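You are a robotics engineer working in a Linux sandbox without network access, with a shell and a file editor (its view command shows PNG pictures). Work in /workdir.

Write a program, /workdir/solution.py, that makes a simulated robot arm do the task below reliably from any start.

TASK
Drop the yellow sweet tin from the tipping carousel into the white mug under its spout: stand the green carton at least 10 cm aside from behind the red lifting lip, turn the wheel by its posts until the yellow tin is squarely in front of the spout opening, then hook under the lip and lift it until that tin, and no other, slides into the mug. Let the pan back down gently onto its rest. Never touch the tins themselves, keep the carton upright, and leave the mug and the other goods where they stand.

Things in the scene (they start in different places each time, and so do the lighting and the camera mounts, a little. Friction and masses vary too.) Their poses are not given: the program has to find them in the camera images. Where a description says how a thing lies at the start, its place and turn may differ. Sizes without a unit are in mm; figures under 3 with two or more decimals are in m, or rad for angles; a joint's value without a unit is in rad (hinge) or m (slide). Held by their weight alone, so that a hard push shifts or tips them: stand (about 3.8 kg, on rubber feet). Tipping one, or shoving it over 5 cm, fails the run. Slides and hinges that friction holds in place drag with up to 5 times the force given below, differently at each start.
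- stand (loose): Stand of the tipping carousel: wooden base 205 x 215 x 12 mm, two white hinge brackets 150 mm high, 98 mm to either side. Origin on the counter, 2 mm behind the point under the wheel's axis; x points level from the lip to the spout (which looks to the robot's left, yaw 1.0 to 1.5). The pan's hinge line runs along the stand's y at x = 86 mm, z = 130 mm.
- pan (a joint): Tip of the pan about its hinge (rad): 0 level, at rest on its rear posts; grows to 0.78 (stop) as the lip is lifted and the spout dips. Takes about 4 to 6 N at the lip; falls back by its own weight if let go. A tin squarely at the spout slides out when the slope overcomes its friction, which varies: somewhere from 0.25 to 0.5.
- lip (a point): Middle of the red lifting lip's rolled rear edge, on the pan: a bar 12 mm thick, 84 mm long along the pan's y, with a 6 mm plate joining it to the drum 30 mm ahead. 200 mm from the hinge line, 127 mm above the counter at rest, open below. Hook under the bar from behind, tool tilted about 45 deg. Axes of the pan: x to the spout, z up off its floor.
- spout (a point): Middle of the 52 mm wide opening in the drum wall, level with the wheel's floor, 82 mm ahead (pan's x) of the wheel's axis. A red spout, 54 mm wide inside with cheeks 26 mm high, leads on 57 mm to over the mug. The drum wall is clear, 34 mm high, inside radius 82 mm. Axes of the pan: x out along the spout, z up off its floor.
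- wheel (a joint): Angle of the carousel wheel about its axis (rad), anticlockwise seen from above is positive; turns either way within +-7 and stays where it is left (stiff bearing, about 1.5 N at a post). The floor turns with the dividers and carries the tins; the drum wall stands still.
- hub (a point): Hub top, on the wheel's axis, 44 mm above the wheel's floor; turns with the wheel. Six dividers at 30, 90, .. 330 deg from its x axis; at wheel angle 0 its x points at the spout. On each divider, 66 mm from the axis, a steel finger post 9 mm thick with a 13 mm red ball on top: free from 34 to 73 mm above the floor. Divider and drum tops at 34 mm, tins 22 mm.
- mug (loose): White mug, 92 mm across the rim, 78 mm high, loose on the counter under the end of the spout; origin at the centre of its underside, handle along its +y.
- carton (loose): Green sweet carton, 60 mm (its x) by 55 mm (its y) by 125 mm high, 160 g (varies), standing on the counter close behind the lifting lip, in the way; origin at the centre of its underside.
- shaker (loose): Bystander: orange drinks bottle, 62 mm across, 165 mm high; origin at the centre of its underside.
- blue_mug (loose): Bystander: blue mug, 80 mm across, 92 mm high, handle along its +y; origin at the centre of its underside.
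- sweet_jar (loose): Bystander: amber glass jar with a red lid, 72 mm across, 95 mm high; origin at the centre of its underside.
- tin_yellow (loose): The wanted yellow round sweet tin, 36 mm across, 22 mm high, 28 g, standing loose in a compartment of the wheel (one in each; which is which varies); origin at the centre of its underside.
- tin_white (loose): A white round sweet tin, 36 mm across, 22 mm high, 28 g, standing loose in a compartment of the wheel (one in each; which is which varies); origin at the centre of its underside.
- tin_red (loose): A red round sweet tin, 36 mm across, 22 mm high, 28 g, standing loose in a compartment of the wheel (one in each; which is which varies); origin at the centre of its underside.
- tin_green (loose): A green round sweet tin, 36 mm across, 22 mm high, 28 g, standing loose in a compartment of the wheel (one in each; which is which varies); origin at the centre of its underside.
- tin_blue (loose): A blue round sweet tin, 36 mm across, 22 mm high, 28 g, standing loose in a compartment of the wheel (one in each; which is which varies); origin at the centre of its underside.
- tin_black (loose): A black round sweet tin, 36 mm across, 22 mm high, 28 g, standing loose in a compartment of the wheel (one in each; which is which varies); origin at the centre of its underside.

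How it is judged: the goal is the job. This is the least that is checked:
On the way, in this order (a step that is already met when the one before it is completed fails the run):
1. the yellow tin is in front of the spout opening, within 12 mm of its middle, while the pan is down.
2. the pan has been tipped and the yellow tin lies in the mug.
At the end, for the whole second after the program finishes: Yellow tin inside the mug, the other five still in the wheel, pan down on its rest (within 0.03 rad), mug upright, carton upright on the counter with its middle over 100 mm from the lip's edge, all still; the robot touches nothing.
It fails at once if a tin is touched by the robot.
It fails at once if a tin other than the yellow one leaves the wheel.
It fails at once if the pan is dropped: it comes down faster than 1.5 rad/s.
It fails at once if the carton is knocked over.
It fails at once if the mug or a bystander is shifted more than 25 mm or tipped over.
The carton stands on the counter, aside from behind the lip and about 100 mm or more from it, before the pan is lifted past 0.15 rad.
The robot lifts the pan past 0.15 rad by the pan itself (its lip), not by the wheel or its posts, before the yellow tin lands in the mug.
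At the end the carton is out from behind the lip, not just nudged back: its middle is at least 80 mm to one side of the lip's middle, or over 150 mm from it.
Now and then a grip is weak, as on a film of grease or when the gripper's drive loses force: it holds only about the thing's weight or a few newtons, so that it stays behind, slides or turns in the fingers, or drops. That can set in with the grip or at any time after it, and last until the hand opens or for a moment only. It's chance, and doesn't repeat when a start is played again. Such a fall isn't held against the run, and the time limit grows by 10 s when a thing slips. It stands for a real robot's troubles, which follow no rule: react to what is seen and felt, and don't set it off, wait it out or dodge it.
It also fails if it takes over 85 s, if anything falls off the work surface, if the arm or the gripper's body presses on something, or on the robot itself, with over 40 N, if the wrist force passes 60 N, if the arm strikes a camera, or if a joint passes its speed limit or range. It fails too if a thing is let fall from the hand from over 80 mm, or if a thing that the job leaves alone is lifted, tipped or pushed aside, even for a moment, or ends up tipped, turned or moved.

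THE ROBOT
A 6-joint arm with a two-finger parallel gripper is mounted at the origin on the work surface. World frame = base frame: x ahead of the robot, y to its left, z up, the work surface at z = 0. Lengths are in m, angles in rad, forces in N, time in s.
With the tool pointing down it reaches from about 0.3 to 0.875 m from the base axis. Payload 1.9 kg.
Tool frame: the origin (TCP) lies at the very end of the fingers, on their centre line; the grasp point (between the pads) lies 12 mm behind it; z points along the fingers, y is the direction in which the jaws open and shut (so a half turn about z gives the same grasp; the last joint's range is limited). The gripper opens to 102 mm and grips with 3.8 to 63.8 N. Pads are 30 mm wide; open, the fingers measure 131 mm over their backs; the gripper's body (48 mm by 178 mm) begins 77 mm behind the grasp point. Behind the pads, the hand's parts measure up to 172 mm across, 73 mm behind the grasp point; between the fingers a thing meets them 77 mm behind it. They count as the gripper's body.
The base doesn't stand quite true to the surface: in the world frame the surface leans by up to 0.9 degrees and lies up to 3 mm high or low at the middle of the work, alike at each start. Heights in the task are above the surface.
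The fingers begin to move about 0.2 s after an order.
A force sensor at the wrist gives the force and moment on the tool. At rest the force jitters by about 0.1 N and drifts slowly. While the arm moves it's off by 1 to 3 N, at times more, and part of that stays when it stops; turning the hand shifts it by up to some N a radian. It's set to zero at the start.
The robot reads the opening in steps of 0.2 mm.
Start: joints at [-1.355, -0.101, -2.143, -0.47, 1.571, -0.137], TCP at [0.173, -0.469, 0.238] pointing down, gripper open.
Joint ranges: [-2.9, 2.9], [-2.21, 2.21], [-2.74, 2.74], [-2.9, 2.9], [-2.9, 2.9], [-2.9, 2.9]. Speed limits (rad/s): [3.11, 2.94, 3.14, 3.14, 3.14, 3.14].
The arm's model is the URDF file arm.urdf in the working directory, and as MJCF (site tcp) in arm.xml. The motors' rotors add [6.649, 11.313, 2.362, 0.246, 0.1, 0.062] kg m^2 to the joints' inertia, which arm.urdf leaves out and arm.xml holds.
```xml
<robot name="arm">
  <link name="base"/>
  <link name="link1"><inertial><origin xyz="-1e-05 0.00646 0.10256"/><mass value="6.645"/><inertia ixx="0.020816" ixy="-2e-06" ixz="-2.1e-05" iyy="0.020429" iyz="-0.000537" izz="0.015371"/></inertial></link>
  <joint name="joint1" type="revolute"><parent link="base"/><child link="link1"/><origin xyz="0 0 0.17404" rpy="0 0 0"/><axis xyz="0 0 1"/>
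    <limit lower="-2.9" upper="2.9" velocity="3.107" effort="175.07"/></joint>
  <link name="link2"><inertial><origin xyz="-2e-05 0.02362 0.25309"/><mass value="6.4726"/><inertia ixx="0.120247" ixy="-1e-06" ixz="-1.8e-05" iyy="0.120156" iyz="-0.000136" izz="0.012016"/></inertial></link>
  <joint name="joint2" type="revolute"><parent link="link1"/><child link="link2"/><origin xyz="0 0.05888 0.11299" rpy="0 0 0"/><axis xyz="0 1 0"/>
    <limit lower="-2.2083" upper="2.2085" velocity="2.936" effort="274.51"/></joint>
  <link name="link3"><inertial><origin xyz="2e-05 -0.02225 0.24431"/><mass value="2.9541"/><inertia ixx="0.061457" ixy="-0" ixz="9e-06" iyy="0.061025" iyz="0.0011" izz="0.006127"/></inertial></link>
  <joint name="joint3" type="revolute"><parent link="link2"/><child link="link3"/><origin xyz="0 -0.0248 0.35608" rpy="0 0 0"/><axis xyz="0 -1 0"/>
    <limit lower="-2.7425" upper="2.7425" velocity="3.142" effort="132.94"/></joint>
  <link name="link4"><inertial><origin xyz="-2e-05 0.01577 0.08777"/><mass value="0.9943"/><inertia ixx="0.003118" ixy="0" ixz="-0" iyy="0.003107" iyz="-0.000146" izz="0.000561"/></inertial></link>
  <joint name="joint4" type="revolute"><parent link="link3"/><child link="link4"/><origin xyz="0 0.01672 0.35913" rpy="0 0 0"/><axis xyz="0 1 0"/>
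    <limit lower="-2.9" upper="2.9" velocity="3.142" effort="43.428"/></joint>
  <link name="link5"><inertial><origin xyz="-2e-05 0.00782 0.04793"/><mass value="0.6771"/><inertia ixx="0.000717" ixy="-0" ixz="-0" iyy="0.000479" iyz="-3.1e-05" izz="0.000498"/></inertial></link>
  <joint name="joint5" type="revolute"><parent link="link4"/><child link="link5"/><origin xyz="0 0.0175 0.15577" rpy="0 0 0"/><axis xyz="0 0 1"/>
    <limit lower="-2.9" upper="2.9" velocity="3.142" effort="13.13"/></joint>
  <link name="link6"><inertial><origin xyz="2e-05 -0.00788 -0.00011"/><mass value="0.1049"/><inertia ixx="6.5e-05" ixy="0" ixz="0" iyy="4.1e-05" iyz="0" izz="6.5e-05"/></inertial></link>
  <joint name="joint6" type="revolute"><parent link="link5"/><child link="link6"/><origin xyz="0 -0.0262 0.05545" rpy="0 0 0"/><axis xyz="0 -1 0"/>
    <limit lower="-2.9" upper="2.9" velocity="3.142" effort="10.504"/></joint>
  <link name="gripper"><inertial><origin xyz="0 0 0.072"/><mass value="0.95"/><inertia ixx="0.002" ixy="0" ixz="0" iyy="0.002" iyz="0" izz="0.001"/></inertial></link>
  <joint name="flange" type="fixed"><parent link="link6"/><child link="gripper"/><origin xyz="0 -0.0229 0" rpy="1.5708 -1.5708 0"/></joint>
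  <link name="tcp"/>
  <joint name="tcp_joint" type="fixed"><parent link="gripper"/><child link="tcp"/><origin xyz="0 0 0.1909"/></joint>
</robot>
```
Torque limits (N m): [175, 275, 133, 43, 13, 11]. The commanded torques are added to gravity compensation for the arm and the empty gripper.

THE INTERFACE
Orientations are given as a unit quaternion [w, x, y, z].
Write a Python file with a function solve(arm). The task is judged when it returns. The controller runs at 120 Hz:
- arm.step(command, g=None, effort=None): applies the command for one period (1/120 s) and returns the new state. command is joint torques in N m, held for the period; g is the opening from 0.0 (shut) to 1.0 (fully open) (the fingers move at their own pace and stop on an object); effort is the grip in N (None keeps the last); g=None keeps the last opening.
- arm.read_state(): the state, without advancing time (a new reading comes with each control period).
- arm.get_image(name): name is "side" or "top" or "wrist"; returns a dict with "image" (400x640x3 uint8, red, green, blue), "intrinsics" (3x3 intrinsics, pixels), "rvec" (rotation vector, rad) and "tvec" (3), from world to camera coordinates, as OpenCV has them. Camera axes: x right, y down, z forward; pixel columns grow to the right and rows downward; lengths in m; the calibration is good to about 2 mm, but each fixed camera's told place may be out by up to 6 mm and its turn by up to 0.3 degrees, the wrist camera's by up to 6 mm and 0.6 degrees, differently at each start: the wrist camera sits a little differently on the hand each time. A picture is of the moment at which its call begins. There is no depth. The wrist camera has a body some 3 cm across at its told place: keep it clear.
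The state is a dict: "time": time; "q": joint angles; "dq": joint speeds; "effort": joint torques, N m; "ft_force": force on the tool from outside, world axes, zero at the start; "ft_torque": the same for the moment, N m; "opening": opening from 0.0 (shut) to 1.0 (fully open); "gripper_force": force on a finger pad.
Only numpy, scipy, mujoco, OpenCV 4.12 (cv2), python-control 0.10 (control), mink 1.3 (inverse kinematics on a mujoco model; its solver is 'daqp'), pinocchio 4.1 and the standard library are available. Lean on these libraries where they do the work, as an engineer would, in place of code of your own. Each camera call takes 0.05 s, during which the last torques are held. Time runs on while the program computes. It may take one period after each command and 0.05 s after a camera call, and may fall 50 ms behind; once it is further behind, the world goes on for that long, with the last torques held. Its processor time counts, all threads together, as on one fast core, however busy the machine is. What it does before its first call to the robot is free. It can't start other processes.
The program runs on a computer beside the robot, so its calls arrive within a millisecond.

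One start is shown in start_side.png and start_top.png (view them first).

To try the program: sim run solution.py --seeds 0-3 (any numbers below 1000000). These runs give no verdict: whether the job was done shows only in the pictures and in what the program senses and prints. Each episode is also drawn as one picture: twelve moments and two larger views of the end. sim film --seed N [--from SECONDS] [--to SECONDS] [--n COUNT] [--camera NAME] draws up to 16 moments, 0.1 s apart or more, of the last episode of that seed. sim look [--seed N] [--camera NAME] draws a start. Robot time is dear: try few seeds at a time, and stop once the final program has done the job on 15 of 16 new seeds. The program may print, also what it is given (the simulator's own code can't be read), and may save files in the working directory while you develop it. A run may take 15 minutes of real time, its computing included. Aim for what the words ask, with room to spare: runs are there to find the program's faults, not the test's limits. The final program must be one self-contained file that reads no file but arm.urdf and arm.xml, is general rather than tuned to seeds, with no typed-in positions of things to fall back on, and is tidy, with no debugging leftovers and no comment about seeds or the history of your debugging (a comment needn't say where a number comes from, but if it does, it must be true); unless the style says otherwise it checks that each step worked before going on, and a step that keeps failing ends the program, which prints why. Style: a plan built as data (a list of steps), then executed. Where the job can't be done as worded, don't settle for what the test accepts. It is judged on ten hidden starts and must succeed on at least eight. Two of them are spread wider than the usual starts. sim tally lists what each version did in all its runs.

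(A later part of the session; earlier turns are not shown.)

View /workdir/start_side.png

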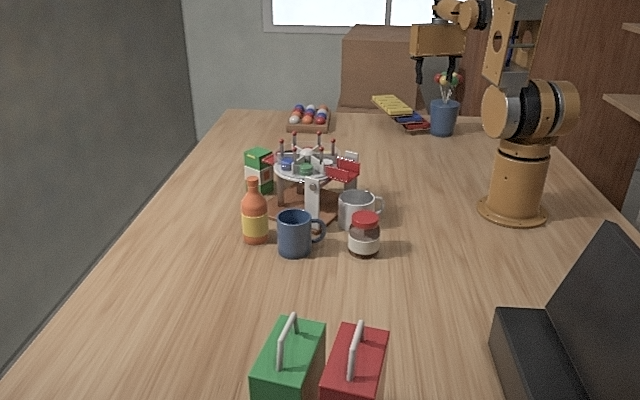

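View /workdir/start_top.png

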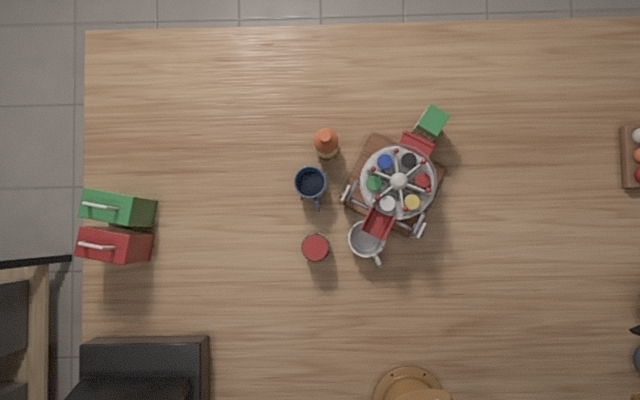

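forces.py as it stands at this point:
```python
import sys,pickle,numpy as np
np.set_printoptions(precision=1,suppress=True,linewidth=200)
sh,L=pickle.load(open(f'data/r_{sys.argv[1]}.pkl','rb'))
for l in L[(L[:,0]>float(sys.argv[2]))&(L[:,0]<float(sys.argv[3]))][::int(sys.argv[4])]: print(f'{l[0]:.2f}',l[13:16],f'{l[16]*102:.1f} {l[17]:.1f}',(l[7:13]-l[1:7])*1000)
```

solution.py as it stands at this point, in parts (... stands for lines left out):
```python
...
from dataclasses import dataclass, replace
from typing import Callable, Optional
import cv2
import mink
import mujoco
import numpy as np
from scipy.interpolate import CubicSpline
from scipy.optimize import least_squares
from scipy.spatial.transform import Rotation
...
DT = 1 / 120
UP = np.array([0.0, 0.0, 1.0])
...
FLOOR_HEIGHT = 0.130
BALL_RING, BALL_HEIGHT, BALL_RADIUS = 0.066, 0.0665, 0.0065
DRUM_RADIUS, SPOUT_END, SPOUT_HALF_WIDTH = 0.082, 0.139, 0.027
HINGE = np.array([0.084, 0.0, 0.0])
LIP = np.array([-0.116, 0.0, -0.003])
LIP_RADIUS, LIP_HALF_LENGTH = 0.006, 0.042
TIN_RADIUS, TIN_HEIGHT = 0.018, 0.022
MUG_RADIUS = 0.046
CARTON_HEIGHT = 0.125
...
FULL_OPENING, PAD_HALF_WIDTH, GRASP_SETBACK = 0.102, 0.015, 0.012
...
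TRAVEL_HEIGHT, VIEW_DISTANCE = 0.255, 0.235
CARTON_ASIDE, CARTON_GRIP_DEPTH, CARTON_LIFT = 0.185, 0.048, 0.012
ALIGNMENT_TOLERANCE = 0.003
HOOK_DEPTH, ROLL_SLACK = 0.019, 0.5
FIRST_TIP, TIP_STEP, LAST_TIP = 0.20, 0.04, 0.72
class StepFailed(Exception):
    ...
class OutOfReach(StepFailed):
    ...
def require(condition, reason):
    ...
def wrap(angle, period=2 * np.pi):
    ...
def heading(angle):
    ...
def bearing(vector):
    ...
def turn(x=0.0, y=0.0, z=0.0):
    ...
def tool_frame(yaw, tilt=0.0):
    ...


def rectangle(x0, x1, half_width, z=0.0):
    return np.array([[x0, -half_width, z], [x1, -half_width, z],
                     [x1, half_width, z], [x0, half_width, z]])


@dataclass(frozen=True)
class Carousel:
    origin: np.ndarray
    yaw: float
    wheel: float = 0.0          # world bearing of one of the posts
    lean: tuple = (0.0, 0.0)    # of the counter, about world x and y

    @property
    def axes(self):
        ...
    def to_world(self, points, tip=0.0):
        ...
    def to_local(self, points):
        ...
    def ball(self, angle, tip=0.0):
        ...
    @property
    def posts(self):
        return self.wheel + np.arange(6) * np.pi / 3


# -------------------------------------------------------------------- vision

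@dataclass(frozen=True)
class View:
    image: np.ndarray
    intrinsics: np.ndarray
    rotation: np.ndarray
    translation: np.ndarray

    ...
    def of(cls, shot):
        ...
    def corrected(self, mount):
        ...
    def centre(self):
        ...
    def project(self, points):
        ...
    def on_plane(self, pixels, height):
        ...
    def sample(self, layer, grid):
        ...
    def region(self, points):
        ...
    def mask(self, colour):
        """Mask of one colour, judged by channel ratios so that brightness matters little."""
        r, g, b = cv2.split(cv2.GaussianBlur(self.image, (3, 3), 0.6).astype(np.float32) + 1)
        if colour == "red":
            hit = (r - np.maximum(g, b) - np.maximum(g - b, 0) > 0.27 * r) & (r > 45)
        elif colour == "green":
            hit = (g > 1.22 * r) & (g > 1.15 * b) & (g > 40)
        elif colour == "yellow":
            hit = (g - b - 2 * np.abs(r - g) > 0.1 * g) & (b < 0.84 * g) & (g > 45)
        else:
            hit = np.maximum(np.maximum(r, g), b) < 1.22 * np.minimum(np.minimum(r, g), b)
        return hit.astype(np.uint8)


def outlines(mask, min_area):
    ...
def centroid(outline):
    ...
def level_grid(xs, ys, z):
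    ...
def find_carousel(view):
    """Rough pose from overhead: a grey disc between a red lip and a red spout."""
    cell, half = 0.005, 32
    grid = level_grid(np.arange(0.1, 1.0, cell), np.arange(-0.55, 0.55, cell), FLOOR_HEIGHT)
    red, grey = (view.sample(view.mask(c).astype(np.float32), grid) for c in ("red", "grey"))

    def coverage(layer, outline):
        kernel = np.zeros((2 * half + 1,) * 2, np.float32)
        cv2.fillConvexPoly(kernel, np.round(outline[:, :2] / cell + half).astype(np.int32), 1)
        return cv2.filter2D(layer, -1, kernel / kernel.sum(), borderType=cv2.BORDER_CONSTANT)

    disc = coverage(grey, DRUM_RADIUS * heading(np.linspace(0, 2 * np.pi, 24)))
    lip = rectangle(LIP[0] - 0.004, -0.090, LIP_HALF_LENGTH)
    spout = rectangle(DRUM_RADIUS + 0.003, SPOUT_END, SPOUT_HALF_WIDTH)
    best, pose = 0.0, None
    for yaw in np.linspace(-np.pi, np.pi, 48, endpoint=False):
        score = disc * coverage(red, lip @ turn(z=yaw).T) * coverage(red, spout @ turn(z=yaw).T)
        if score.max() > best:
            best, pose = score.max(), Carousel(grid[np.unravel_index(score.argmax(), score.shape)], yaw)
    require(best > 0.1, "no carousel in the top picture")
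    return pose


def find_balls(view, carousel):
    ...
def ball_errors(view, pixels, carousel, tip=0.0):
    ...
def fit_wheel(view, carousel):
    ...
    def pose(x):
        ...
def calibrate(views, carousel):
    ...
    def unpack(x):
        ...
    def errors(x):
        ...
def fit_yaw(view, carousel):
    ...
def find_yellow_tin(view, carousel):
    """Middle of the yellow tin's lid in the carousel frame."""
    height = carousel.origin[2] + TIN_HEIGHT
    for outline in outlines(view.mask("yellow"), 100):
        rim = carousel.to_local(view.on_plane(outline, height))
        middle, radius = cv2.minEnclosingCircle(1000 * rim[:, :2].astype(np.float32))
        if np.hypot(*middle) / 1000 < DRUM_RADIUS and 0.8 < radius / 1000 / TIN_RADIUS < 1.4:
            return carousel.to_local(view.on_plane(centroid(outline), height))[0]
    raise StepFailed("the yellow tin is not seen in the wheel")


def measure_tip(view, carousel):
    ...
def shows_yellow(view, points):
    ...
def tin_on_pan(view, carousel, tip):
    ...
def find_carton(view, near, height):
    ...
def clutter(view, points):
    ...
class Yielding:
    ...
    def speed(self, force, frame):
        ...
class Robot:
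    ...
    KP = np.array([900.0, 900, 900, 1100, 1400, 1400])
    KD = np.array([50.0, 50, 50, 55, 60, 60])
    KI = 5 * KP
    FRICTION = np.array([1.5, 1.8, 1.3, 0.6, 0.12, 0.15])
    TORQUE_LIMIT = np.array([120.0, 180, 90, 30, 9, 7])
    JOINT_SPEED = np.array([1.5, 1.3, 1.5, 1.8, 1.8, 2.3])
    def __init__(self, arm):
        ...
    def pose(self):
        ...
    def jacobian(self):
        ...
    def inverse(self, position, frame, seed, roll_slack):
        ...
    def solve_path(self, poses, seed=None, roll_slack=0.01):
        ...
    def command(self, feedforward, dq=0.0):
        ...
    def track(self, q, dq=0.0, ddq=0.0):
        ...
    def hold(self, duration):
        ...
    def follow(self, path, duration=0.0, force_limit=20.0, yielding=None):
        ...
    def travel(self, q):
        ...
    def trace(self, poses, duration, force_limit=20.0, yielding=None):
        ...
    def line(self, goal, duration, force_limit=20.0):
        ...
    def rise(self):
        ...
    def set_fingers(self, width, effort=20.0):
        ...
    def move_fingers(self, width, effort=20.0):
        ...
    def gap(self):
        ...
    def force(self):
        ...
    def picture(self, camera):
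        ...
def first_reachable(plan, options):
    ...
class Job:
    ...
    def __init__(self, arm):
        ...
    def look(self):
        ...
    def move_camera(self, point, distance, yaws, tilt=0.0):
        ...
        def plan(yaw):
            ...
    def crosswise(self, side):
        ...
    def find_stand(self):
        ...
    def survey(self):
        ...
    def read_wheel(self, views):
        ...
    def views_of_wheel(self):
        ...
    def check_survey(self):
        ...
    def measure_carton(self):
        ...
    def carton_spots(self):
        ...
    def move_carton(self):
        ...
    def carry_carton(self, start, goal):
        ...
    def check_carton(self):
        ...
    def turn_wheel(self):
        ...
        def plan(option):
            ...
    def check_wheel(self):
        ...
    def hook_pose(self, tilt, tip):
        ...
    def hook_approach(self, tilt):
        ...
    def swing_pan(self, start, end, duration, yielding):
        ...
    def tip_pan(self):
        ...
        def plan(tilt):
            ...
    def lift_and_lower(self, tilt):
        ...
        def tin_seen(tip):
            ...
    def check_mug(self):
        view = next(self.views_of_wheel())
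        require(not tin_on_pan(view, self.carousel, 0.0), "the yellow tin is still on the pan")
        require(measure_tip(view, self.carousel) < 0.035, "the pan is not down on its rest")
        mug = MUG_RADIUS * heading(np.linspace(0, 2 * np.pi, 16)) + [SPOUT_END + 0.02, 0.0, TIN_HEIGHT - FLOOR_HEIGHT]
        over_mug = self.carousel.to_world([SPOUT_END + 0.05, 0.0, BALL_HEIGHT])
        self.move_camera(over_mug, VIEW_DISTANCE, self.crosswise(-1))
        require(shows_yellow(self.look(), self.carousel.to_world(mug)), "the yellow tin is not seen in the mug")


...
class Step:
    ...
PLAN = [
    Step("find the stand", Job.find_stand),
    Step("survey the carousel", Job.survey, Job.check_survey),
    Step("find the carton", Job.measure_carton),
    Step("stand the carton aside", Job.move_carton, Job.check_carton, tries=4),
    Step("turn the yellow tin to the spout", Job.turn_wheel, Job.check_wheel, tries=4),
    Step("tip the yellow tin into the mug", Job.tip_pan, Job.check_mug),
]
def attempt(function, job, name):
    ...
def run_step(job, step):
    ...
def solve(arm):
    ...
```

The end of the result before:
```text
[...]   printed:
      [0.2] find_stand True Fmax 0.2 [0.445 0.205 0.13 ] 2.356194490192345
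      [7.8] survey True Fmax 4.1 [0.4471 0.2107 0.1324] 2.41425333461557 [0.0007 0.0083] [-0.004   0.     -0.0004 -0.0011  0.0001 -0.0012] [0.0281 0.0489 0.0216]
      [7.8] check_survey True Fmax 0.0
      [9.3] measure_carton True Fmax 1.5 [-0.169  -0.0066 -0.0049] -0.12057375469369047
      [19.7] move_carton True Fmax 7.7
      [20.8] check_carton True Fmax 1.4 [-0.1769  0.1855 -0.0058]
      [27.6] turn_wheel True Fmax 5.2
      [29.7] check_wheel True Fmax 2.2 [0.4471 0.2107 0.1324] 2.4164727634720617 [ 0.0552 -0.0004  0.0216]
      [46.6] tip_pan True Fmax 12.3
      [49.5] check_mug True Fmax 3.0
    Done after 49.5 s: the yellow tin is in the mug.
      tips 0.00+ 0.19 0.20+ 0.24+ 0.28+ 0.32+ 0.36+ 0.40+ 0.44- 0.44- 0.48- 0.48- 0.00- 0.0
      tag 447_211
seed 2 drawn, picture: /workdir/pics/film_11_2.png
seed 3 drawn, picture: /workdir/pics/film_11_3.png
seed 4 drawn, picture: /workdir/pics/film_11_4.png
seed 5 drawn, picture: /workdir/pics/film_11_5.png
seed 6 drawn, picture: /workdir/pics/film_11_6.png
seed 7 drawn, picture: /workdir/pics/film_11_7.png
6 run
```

```bash
cd /workdir; cat > col.py <<'E'
import glob,pickle,cv2,numpy as np,solution as S
np.set_printoptions(precision=2,suppress=True,linewidth=200)
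I=[]
for f in sorted(glob.glob('data/r_*.pkl')):
  sh,L=pickle.load(open(f,'rb')); c=S.Carousel(**sh[-1][3]); print(f)
  seen=set()
  for i,(t,n,d,_,m) in enumerate(sh):
    if i==0 or (n in seen and i not in(3,)): continue
    seen.add(n); v=S.View.of(d)
    if n=='wrist': v=v.corrected(sh[-1][4])
    disc=v.image[v.region(c.to_world(.075*S.heading(np.linspace(0,6.28,20))+[0,0,.02]))>0].astype(float)
    g=np.median(disc/disc[:,1:2].clip(1),axis=0)
    al=v.image[::4,::4].reshape(-1,3).astype(float); w=np.median(al/al[:,1:2].clip(1),axis=0)
    sc=(np.minimum(disc[:,0],disc[:,1])-disc[:,2]); y=np.median(disc[sc>=np.percentile(sc,97.5)],axis=0)
    print('  ',n,'grey',g,'all',w,'all/grey',w/g,'yel',y,y/y[1]/g)
  I.append(sh[2][2]['image'][...,::-1])
while len(I)%3: I.append(I[0]*0)
cv2.imwrite('m.png',np.vstack([np.hstack(I[i:i+3]) for i in range(0,len(I),3)]))
E
python3 col.py
```

View /workdir/m.png

```text
data/r_447_211.pkl
   top grey [1.03 1.   0.98] all [1.2  1.   0.82] all/grey [1.17 1.   0.84] yel [172. 156. 104.] [1.07 1.   0.68]
   wrist grey [1.01 1.   0.97] all [1.23 1.   0.77] all/grey [1.22 1.   0.79] yel [180. 162.  89.] [1.1  1.   0.57]
   wrist grey [1.01 1.   0.97] all [1.23 1.   0.77] all/grey [1.21 1.   0.79] yel [192. 173.  95.] [1.1  1.   0.57]
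   side grey [1.02 1.   0.96] all [1.16 1.   0.82] all/grey [1.13 1.   0.85] yel [118. 114. 106.] [1.01 1.   0.97]
data/r_506_164.pkl
   top grey [1.02 1.   0.95] all [1.17 1.   0.81] all/grey [1.15 1.   0.85] yel [176. 168. 110.] [1.03 1.   0.69]
   wrist grey [1.02 1.   0.95] all [1.22 1.   0.78] all/grey [1.19 1.   0.82] yel [224. 214. 126.] [1.02 1.   0.62]
   wrist grey [1.03 1.   0.95] all [1.22 1.   0.78] all/grey [1.18 1.   0.82] yel [212. 197. 115.] [1.05 1.   0.61]
   side grey [1.01 1.   0.97] all [1.17 1.   0.81] all/grey [1.16 1.   0.84] yel [161. 153. 104.] [1.04 1.   0.7 ]
data/r_508_230.pkl
   top grey [1.02 1.   0.98] all [1.15 1.   0.83] all/grey [1.13 1.   0.84] yel [145.5 130.   88. ] [1.1  1.   0.69]
   wrist grey [1.03 1.   0.97] all [1.2  1.   0.78] all/grey [1.17 1.   0.8 ] yel [213. 185. 104.] [1.12 1.   0.58]
   wrist grey [1.03 1.   0.97] all [1.2  1.   0.78] all/grey [1.17 1.   0.8 ] yel [195. 169.  96.] [1.12 1.   0.59]
   side grey [1.05 1.   0.97] all [1.16 1.   0.82] all/grey [1.11 1.   0.85] yel [201. 180. 124.] [1.07 1.   0.71]
data/r_518_135.pkl
   top grey [1.03 1.   0.97] all [1.19 1.   0.83] all/grey [1.15 1.   0.85] yel [154. 137.  91.] [1.09 1.   0.68]
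   wrist grey [1.04 1.   0.97] all [1.24 1.   0.79] all/grey [1.19 1.   0.81] yel [163. 142.  84.] [1.11 1.   0.61]
   wrist grey [1.03 1.   0.98] all [1.24 1.   0.79] all/grey [1.19 1.   0.81] yel [202. 176. 104.] [1.11 1.   0.61]
   side grey [1.08 1.   0.93] all [1.18 1.   0.83] all/grey [1.09 1.   0.89] yel [181. 162. 113.] [1.03 1.   0.75]
data/r_551_-7.pkl
   top grey [1.03 1.   0.98] all [1.21 1.   0.84] all/grey [1.17 1.   0.86] yel [177. 164. 108.] [1.05 1.   0.67]
   wrist grey [1.02 1.   0.97] all [1.24 1.   0.8 ] all/grey [1.21 1.   0.82] yel [225. 212. 117.] [1.04 1.   0.57]
   wrist grey [1.03 1.   0.97] all [1.25 1.   0.8 ] all/grey [1.21 1.   0.82] yel [203. 186. 104.] [1.06 1.   0.58]
   side grey [1.03 1.   0.97] all [1.2  1.   0.84] all/grey [1.17 1.   0.86] yel [187.  173.  113.5] [1.05 1.   0.67]
data/r_552_-14.pkl
   top grey [1.02 1.   0.96] all [1.17 1.   0.82] all/grey [1.15 1.   0.86] yel [161. 140.  93.] [1.13 1.   0.69]
   wrist grey [1.02 1.   0.95] all [1.22 1.   0.78] all/grey [1.19 1.   0.82] yel [205. 174. 101.] [1.15 1.   0.61]
   wrist grey [1.02 1.   0.95] all [1.22 1.   0.78] all/grey [1.19 1.   0.81] yel [188. 159.  91.] [1.16 1.   0.6 ]
data/r_572_124.pkl
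   top grey [1.05 1.   0.97] all [1.18 1.   0.83] all/grey [1.12 1.   0.86] yel [157. 143.  98.] [1.04 1.   0.71]
   wrist grey [1.04 1.   0.97] all [1.22 1.   0.8 ] all/grey [1.17 1.   0.82] yel [205. 181. 104.] [1.08 1.   0.59]
   wrist grey [1.04 1.   0.97] all [1.23 1.   0.8 ] all/grey [1.17 1.   0.82] yel [215. 191. 107.] [1.08 1.   0.58]
   side grey [1.04 1.   0.97] all [1.19 1.   0.82] all/grey [1.15 1.   0.85] yel [84. 85. 75.] [0.95 1.   0.91]
data/r_608_126.pkl
   top grey [1.03 1.   0.99] all [1.19 1.   0.82] all/grey [1.15 1.   0.83] yel [148. 131.  85.] [1.1  1.   0.66]
   wrist grey [1.03 1.   0.98] all [1.21 1.   0.77] all/grey [1.18 1.   0.79] yel [208. 181. 101.] [1.12 1.   0.57]
   wrist grey [1.03 1.   0.98] all [1.22 1.   0.77] all/grey [1.19 1.   0.79] yel [214. 187. 103.] [1.12 1.   0.56]
   side grey [1.05 1.   0.96] all [1.18 1.   0.81] all/grey [1.12 1.   0.85] yel [188. 166. 112.] [1.07 1.   0.7 ]
```

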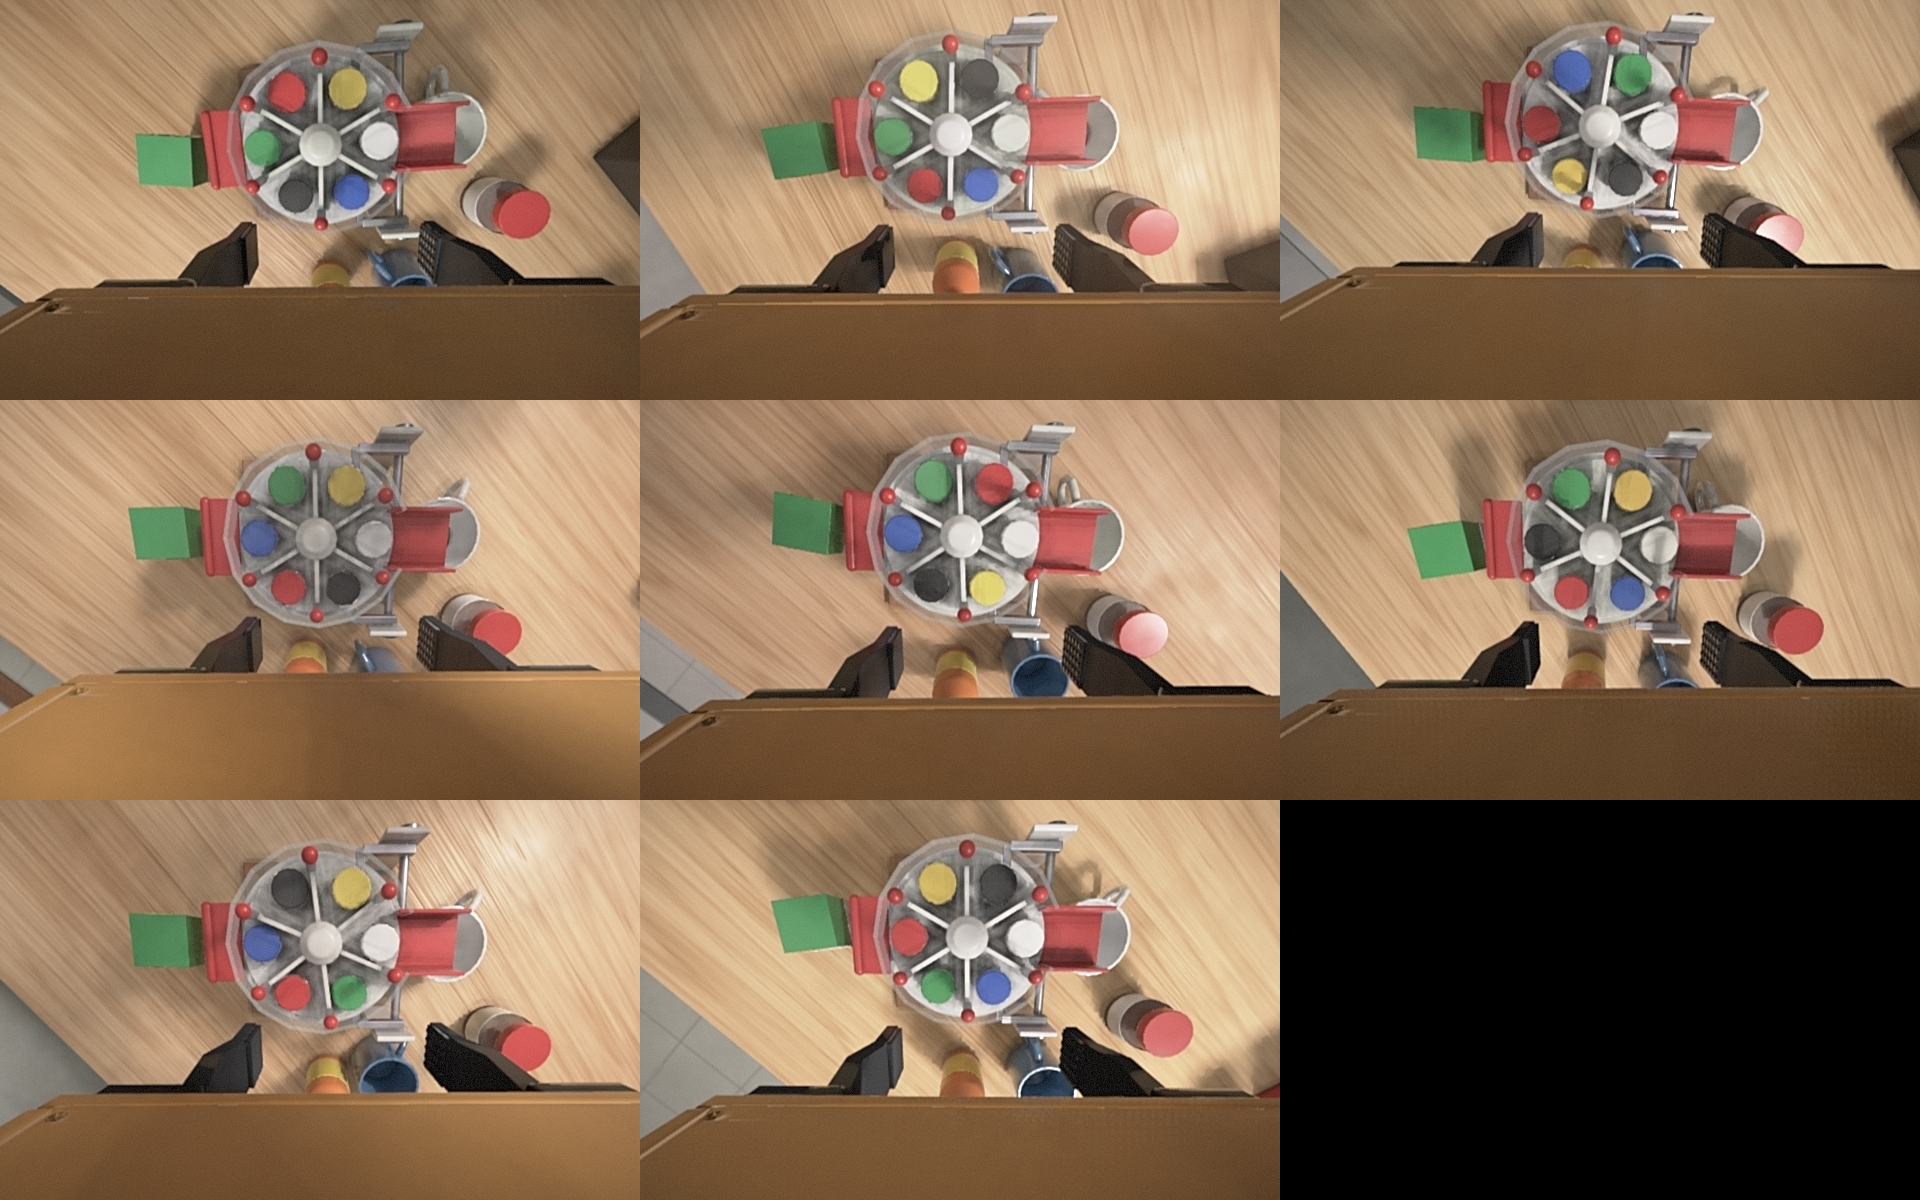

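```bash
cd /workdir; python3 - <<'E'
s=open('solution.py').read()
a="(g - b - 2 * np.abs(r - g) > 0.1 * g) & (b < 0.84 * g) & (g > 45)"
assert a in s
s=s.replace(a,"(r - g < 0.7 * (g - b)) & (g - r < 0.15 * (g - b)) & (b < 0.79 * g) & (g > 45)")
a='''outlines(view.mask("yellow"), 100):'''
s=s.replace(a,'''outlines(view.mask("yellow") & view.region(carousel.to_world(ring(DRUM_RADIUS))), 100):''')
s=s.replace('''        middle, radius = cv2.minEnclosingCircle(1000 * rim[:, :2].astype(np.float32))
        if np.hypot(*middle) / 1000 < DRUM_RADIUS and 0.8 < radius / 1000 / TIN_RADIUS < 1.4:
            return carousel.to_local(view.on_plane(centroid(outline), height))[0]''','''        middle = carousel.to_local(view.on_plane(centroid(outline), height))[0]
        if 0.8 < np.median(np.linalg.norm(rim - middle, axis=1)) / TIN_RADIUS < 1.25:
            return middle''')
s=s.replace('''@dataclass(frozen=True)
class Carousel''','''def ring(radius):
    return radius * heading(np.linspace(0, 2 * np.pi, 24))


@dataclass(frozen=True)
class Carousel''')
s=s.replace("DRUM_RADIUS * heading(np.linspace(0, 2 * np.pi, 24))","ring(DRUM_RADIUS)").replace("MUG_RADIUS * heading(np.linspace(0, 2 * np.pi, 16))","ring(MUG_RADIUS)")
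open('solution.py','w').write(s)
E
cat > yel.py <<'E'
import glob,pickle,cv2,numpy as np,solution as S
np.set_printoptions(precision=1,suppress=True,linewidth=200)
rows=[]
for f in sorted(glob.glob('data/r_*.pkl'))[:9]:
  sh,L=pickle.load(open(f,'rb')); c=S.Carousel(**sh[-1][3]); m=sh[-1][4]
  fixed=[i for i,s in enumerate(sh) if i>1 and s[1]!='wrist']
  idx=[2,3]+([fixed[0]-1,fixed[0],fixed[1],len(sh)-2,len(sh)-1] if fixed else [1]*5)
  I=[];out=[]
  for k,i in enumerate(idx):
    t,n,d,_,_=sh[i]; v=S.View.of(d)
    if n=='wrist': v=v.corrected(m)
    if k<3 and n=='wrist':
        try: p=S.find_yellow_tin(v,c); out.append(p[:2]*1000)
        except S.StepFailed: out.append(None)
    h=120 if n=='wrist' else 40
    u,w=v.project(c.to_world([0 if k<3 else .07 if k<5 else .13,0,0])).astype(int); w=max(w,h)
    o=cv2.resize(v.image[w-h:w+h,u-h:u+h,::-1],(240,240)); k=cv2.resize(v.mask('yellow')[w-h:w+h,u-h:u+h],(240,240),interpolation=0)
    cv2.drawContours(o,S.outlines(k,0),-1,(255,0,0),1); I.append(o)
  print(f,*out); rows.append(np.hstack(I))
cv2.imwrite('m.png',np.vstack(rows))
E
python3 yel.py; python3 forces.py 572_124 11 17 12
```

View /workdir/m.png

```text
data/r_447_211.pkl [28.2 48.8] [28.  48.5] [55.7 -0.3]
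data/r_506_164.pkl [-27.9  48.8] [-27.9  48. ] [55.6 -0.2]
data/r_508_230.pkl [-27.7 -48. ] [-27.5 -48.1] [55.7 -0.1]
data/r_518_135.pkl [28.2 48.7] [28.1 48.6] [56.1 -2. ]
data/r_551_-7.pkl [ 27.1 -48.3] [ 27.7 -48.7] [55.8  0. ]
data/r_552_-14.pkl [27.9 48.6] [28.  48.8]
data/r_572_124.pkl [28.2 48.3] [28.  47.8] [56.   0.3]
data/r_608_126.pkl [-28.1  48.6] [-27.8  47.8] [55.8 -0.6]
11.01 [-0.8  0.5  0.1] 81.9 0.0 [ 0.  -2.6  0.9  3.5 -0.   0. ]
11.11 [-0.7  0.1  0.4] 81.9 0.0 [ 0.1 -2.2  0.5  2.7  0.  -0. ]
11.21 [-0.3 -0.1 -0.5] 81.9 0.0 [ 0.  -1.5  0.3  1.8 -0.   0.1]
11.31 [-0.4  0.  -0.6] 81.9 0.0 [ 0.  -0.8  0.   1.  -0.  -0. ]
11.41 [-0.7  0.1 -0.1] 81.9 0.0 [ 0.  -0.2 -0.2  0.2  0.  -0. ]
11.51 [-0.7  0.   0.2] 81.9 0.0 [ 0.   0.1 -0.2 -0.3 -0.   0. ]
11.61 [-0.6  0.2  0.1] 81.9 0.0 [ 0.1  0.1 -0.1 -0.3  0.  -0. ]
11.71 [-0.5  0.   0.3] 81.9 0.0 [ 0.   0.  -0.  -0.3 -0.  -0. ]
11.81 [-0.6  0.1  0.4] 73.7 0.0 [ 0.   0.  -0.1 -0.4 -0.  -0. ]
11.91 [-0.5 -0.2  0. ] 54.9 30.0 [ 0.  -0.  -0.  -0.3 -0.2  0. ]
12.01 [-1.  -0.   0.4] 54.9 30.0 [ 0.1 -0.  -0.  -0.4 -0.2  0. ]
12.11 [-0.7  0.  -0.1] 54.9 13.2 [ 0.1 -0.1 -0.  -0.3 -0.2  0. ]
12.26 [-0.8 -0.1  0.1] 54.9 7.4 [ 0.  -0.1  0.  -0.3 -0.1 -0. ]
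12.36 [-0.5 -0.3 -0.3] 54.9 7.4 [ 0.  -0.2  0.2  0.6 -0.2  0. ]
12.46 [-0.5  0.1 -0.5] 54.9 7.4 [ 0.1  0.2  0.5  1.6 -0.2 -0. ]
12.56 [-0.5  0.1 -0.6] 54.9 7.4 [ 0.1  0.4  0.7  0.9 -0.2  0.1]
12.66 [-0.8 -0.2 -0.4] 54.9 7.4 [ 0.1  0.5  0.3  0.2 -0.2  0. ]
12.76 [-0.7  0.1 -0.5] 54.9 7.4 [ 0.   0.3  0.2 -0.  -0.2 -0. ]
12.86 [-0.6  0.2 -0.6] 54.9 7.4 [ 0.   0.1  0.2  0.2 -0.2  0. ]
12.96 [-0.7  0.2  0.3] 54.9 7.4 [ 0.  -0.1  0.1  0.8 -0.2 -0. ]
13.06 [-0.6  0.3 -0.6] 54.9 7.4 [ 0.1 -0.1  0.1  0.8 -0.2  0. ]
13.21 [-0.6  0.1 -0.6] 54.9 7.4 [ 0.  -0.1  0.1  0.8 -0.2  0. ]
13.31 [-0.4 -0.  -0.2] 54.9 7.4 [ 0.   0.   0.1  0.7 -0.2  0. ]
13.41 [-0.5 -0.1 -0.3] 54.9 7.4 [ 0.   0.2 -0.   0.5 -0.2 -0. ]
13.51 [-0.2  0.5  0.3] 54.9 7.4 [-0.   0.3 -0.1 -0.1 -0.2 -0. ]
13.61 [-0.2  0.5  0.7] 54.9 7.4 [-0.   0.2 -0.2 -1.1 -0.2 -0. ]
13.71 [-0.6  0.1  0.7] 54.9 7.4 [ 0.  -0.  -0.4 -1.8 -0.2 -0. ]
13.81 [-0.9 -0.2  0.8] 54.9 7.4 [-0.  -0.2 -0.6 -1.4 -0.2  0. ]
13.91 [-0.9 -0.4  0.8] 54.9 7.4 [-0.  -0.2 -0.7 -0.7 -0.2  0. ]
14.01 [-0.9 -0.3  0.7] 54.9 7.4 [ 0.  -0.2 -0.4 -0.  -0.1  0. ]
14.11 [-1.1  0.   0.9] 54.9 7.4 [ 0.  -0.2 -0.2  0.2 -0.1  0. ]
14.21 [-0.7  0.1  1. ] 54.9 7.4 [-0.  -0.2 -0.1  0.3 -0.2  0. ]
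14.31 [-0.8  0.5  0.8] 54.9 7.4 [-0.1 -0.3 -0.   0.4 -0.2  0. ]
14.41 [-0.8  0.5  0.7] 54.9 7.4 [ 0.  -0.2  0.   0.4 -0.2 -0. ]
14.51 [-0.4  0.5  0.9] 54.9 7.4 [ 0.  -0.2  0.   0.3 -0.2 -0. ]
14.61 [-0.3  0.4  0.9] 54.9 7.4 [ 0.  -0.2 -0.   0.3 -0.2  0. ]
14.71 [-0.1  0.3  0.8] 54.9 7.4 [-0.1 -0.2 -0.   0.2 -0.2 -0. ]
14.81 [-0.1  0.4  0.8] 54.9 7.4 [-0.  -0.2 -0.1  0.  -0.2  0. ]
14.91 [-0.4  0.6  0.9] 54.9 7.4 [-0.  -0.1 -0.1 -0.1 -0.2 -0. ]
15.01 [-0.2  0.5  0.9] 54.9 7.4 [-0.1 -0.  -0.  -0.3 -0.2  0. ]
15.11 [-0.4  0.7  0.8] 54.9 7.4 [-0.   0.  -0.  -0.4 -0.2  0. ]
15.21 [-0.3  0.2  0.8] 54.9 7.4 [ 0.   0.1 -0.1 -0.5 -0.2  0. ]
15.31 [-0.3  0.3  0.9] 54.9 7.4 [-0.  -0.   0.  -0.5 -0.   0. ]
15.41 [-0.3  0.5  0.6] 54.9 7.4 [-0.   0.1 -0.  -0.5  0.   0. ]
15.51 [-0.8  0.4  1.1] 54.9 20.0 [-0.1  0.  -0.  -0.5  0.   0. ]
15.61 [-1.   0.4  0.9] 54.9 20.0 [-0.1 -0.  -0.  -0.4  0.   0. ]
15.71 [-0.5  0.1  0.3] 61.4 0.0 [-0.1 -0.1  0.  -0.3  0.5 -0. ]
15.81 [-0.6  0.2  0.1] 81.5 0.0 [-0.  -0.  -0.  -0.2  0.6  0. ]
15.91 [-0.3  0.3  0.1] 85.5 0.0 [-0.  -0.  -0.   0.   0.6 -0. ]
16.01 [-0.4  0.1  0.1] 85.9 0.0 [-0.  -0.   0.1  0.1  0.6  0.1]
16.11 [-0.5  0.3  0.1] 85.9 0.0 [-0.  -0.1  0.   0.1  0.6  0. ]
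16.21 [-0.4 -0.1 -0.1] 85.9 0.0 [-0.   0.2  0.3  1.8  0.5  0. ]
16.31 [-0.8 -0.2 -0.9] 85.9 0.0 [0.  1.5 0.6 0.5 0.6 0. ]
16.41 [-0.3  0.3 -1. ] 85.9 0.0 [-0.   2.5 -0.  -1.8  0.6 -0. ]
16.51 [-0.8  0.7 -0.3] 85.9 0.0 [ 0.   3.2 -0.8 -3.5  0.6 -0. ]
16.61 [-0.6 -0.8 -0.8] 85.9 0.0 [-0.   3.6 -1.4 -4.6  0.5 -0. ]
16.71 [-0.2 -0.3  0.3] 85.9 0.0 [-0.   3.4 -2.1 -5.3  0.3 -0. ]
16.81 [-0.5  0.7 -0.3] 85.9 0.0 [-0.   2.9 -2.4 -5.1  0.3  0. ]
16.91 [-0.3  0.6  1.3] 85.9 0.0 [-0.   2.1 -2.4 -4.5  0.1 -0. ]
```

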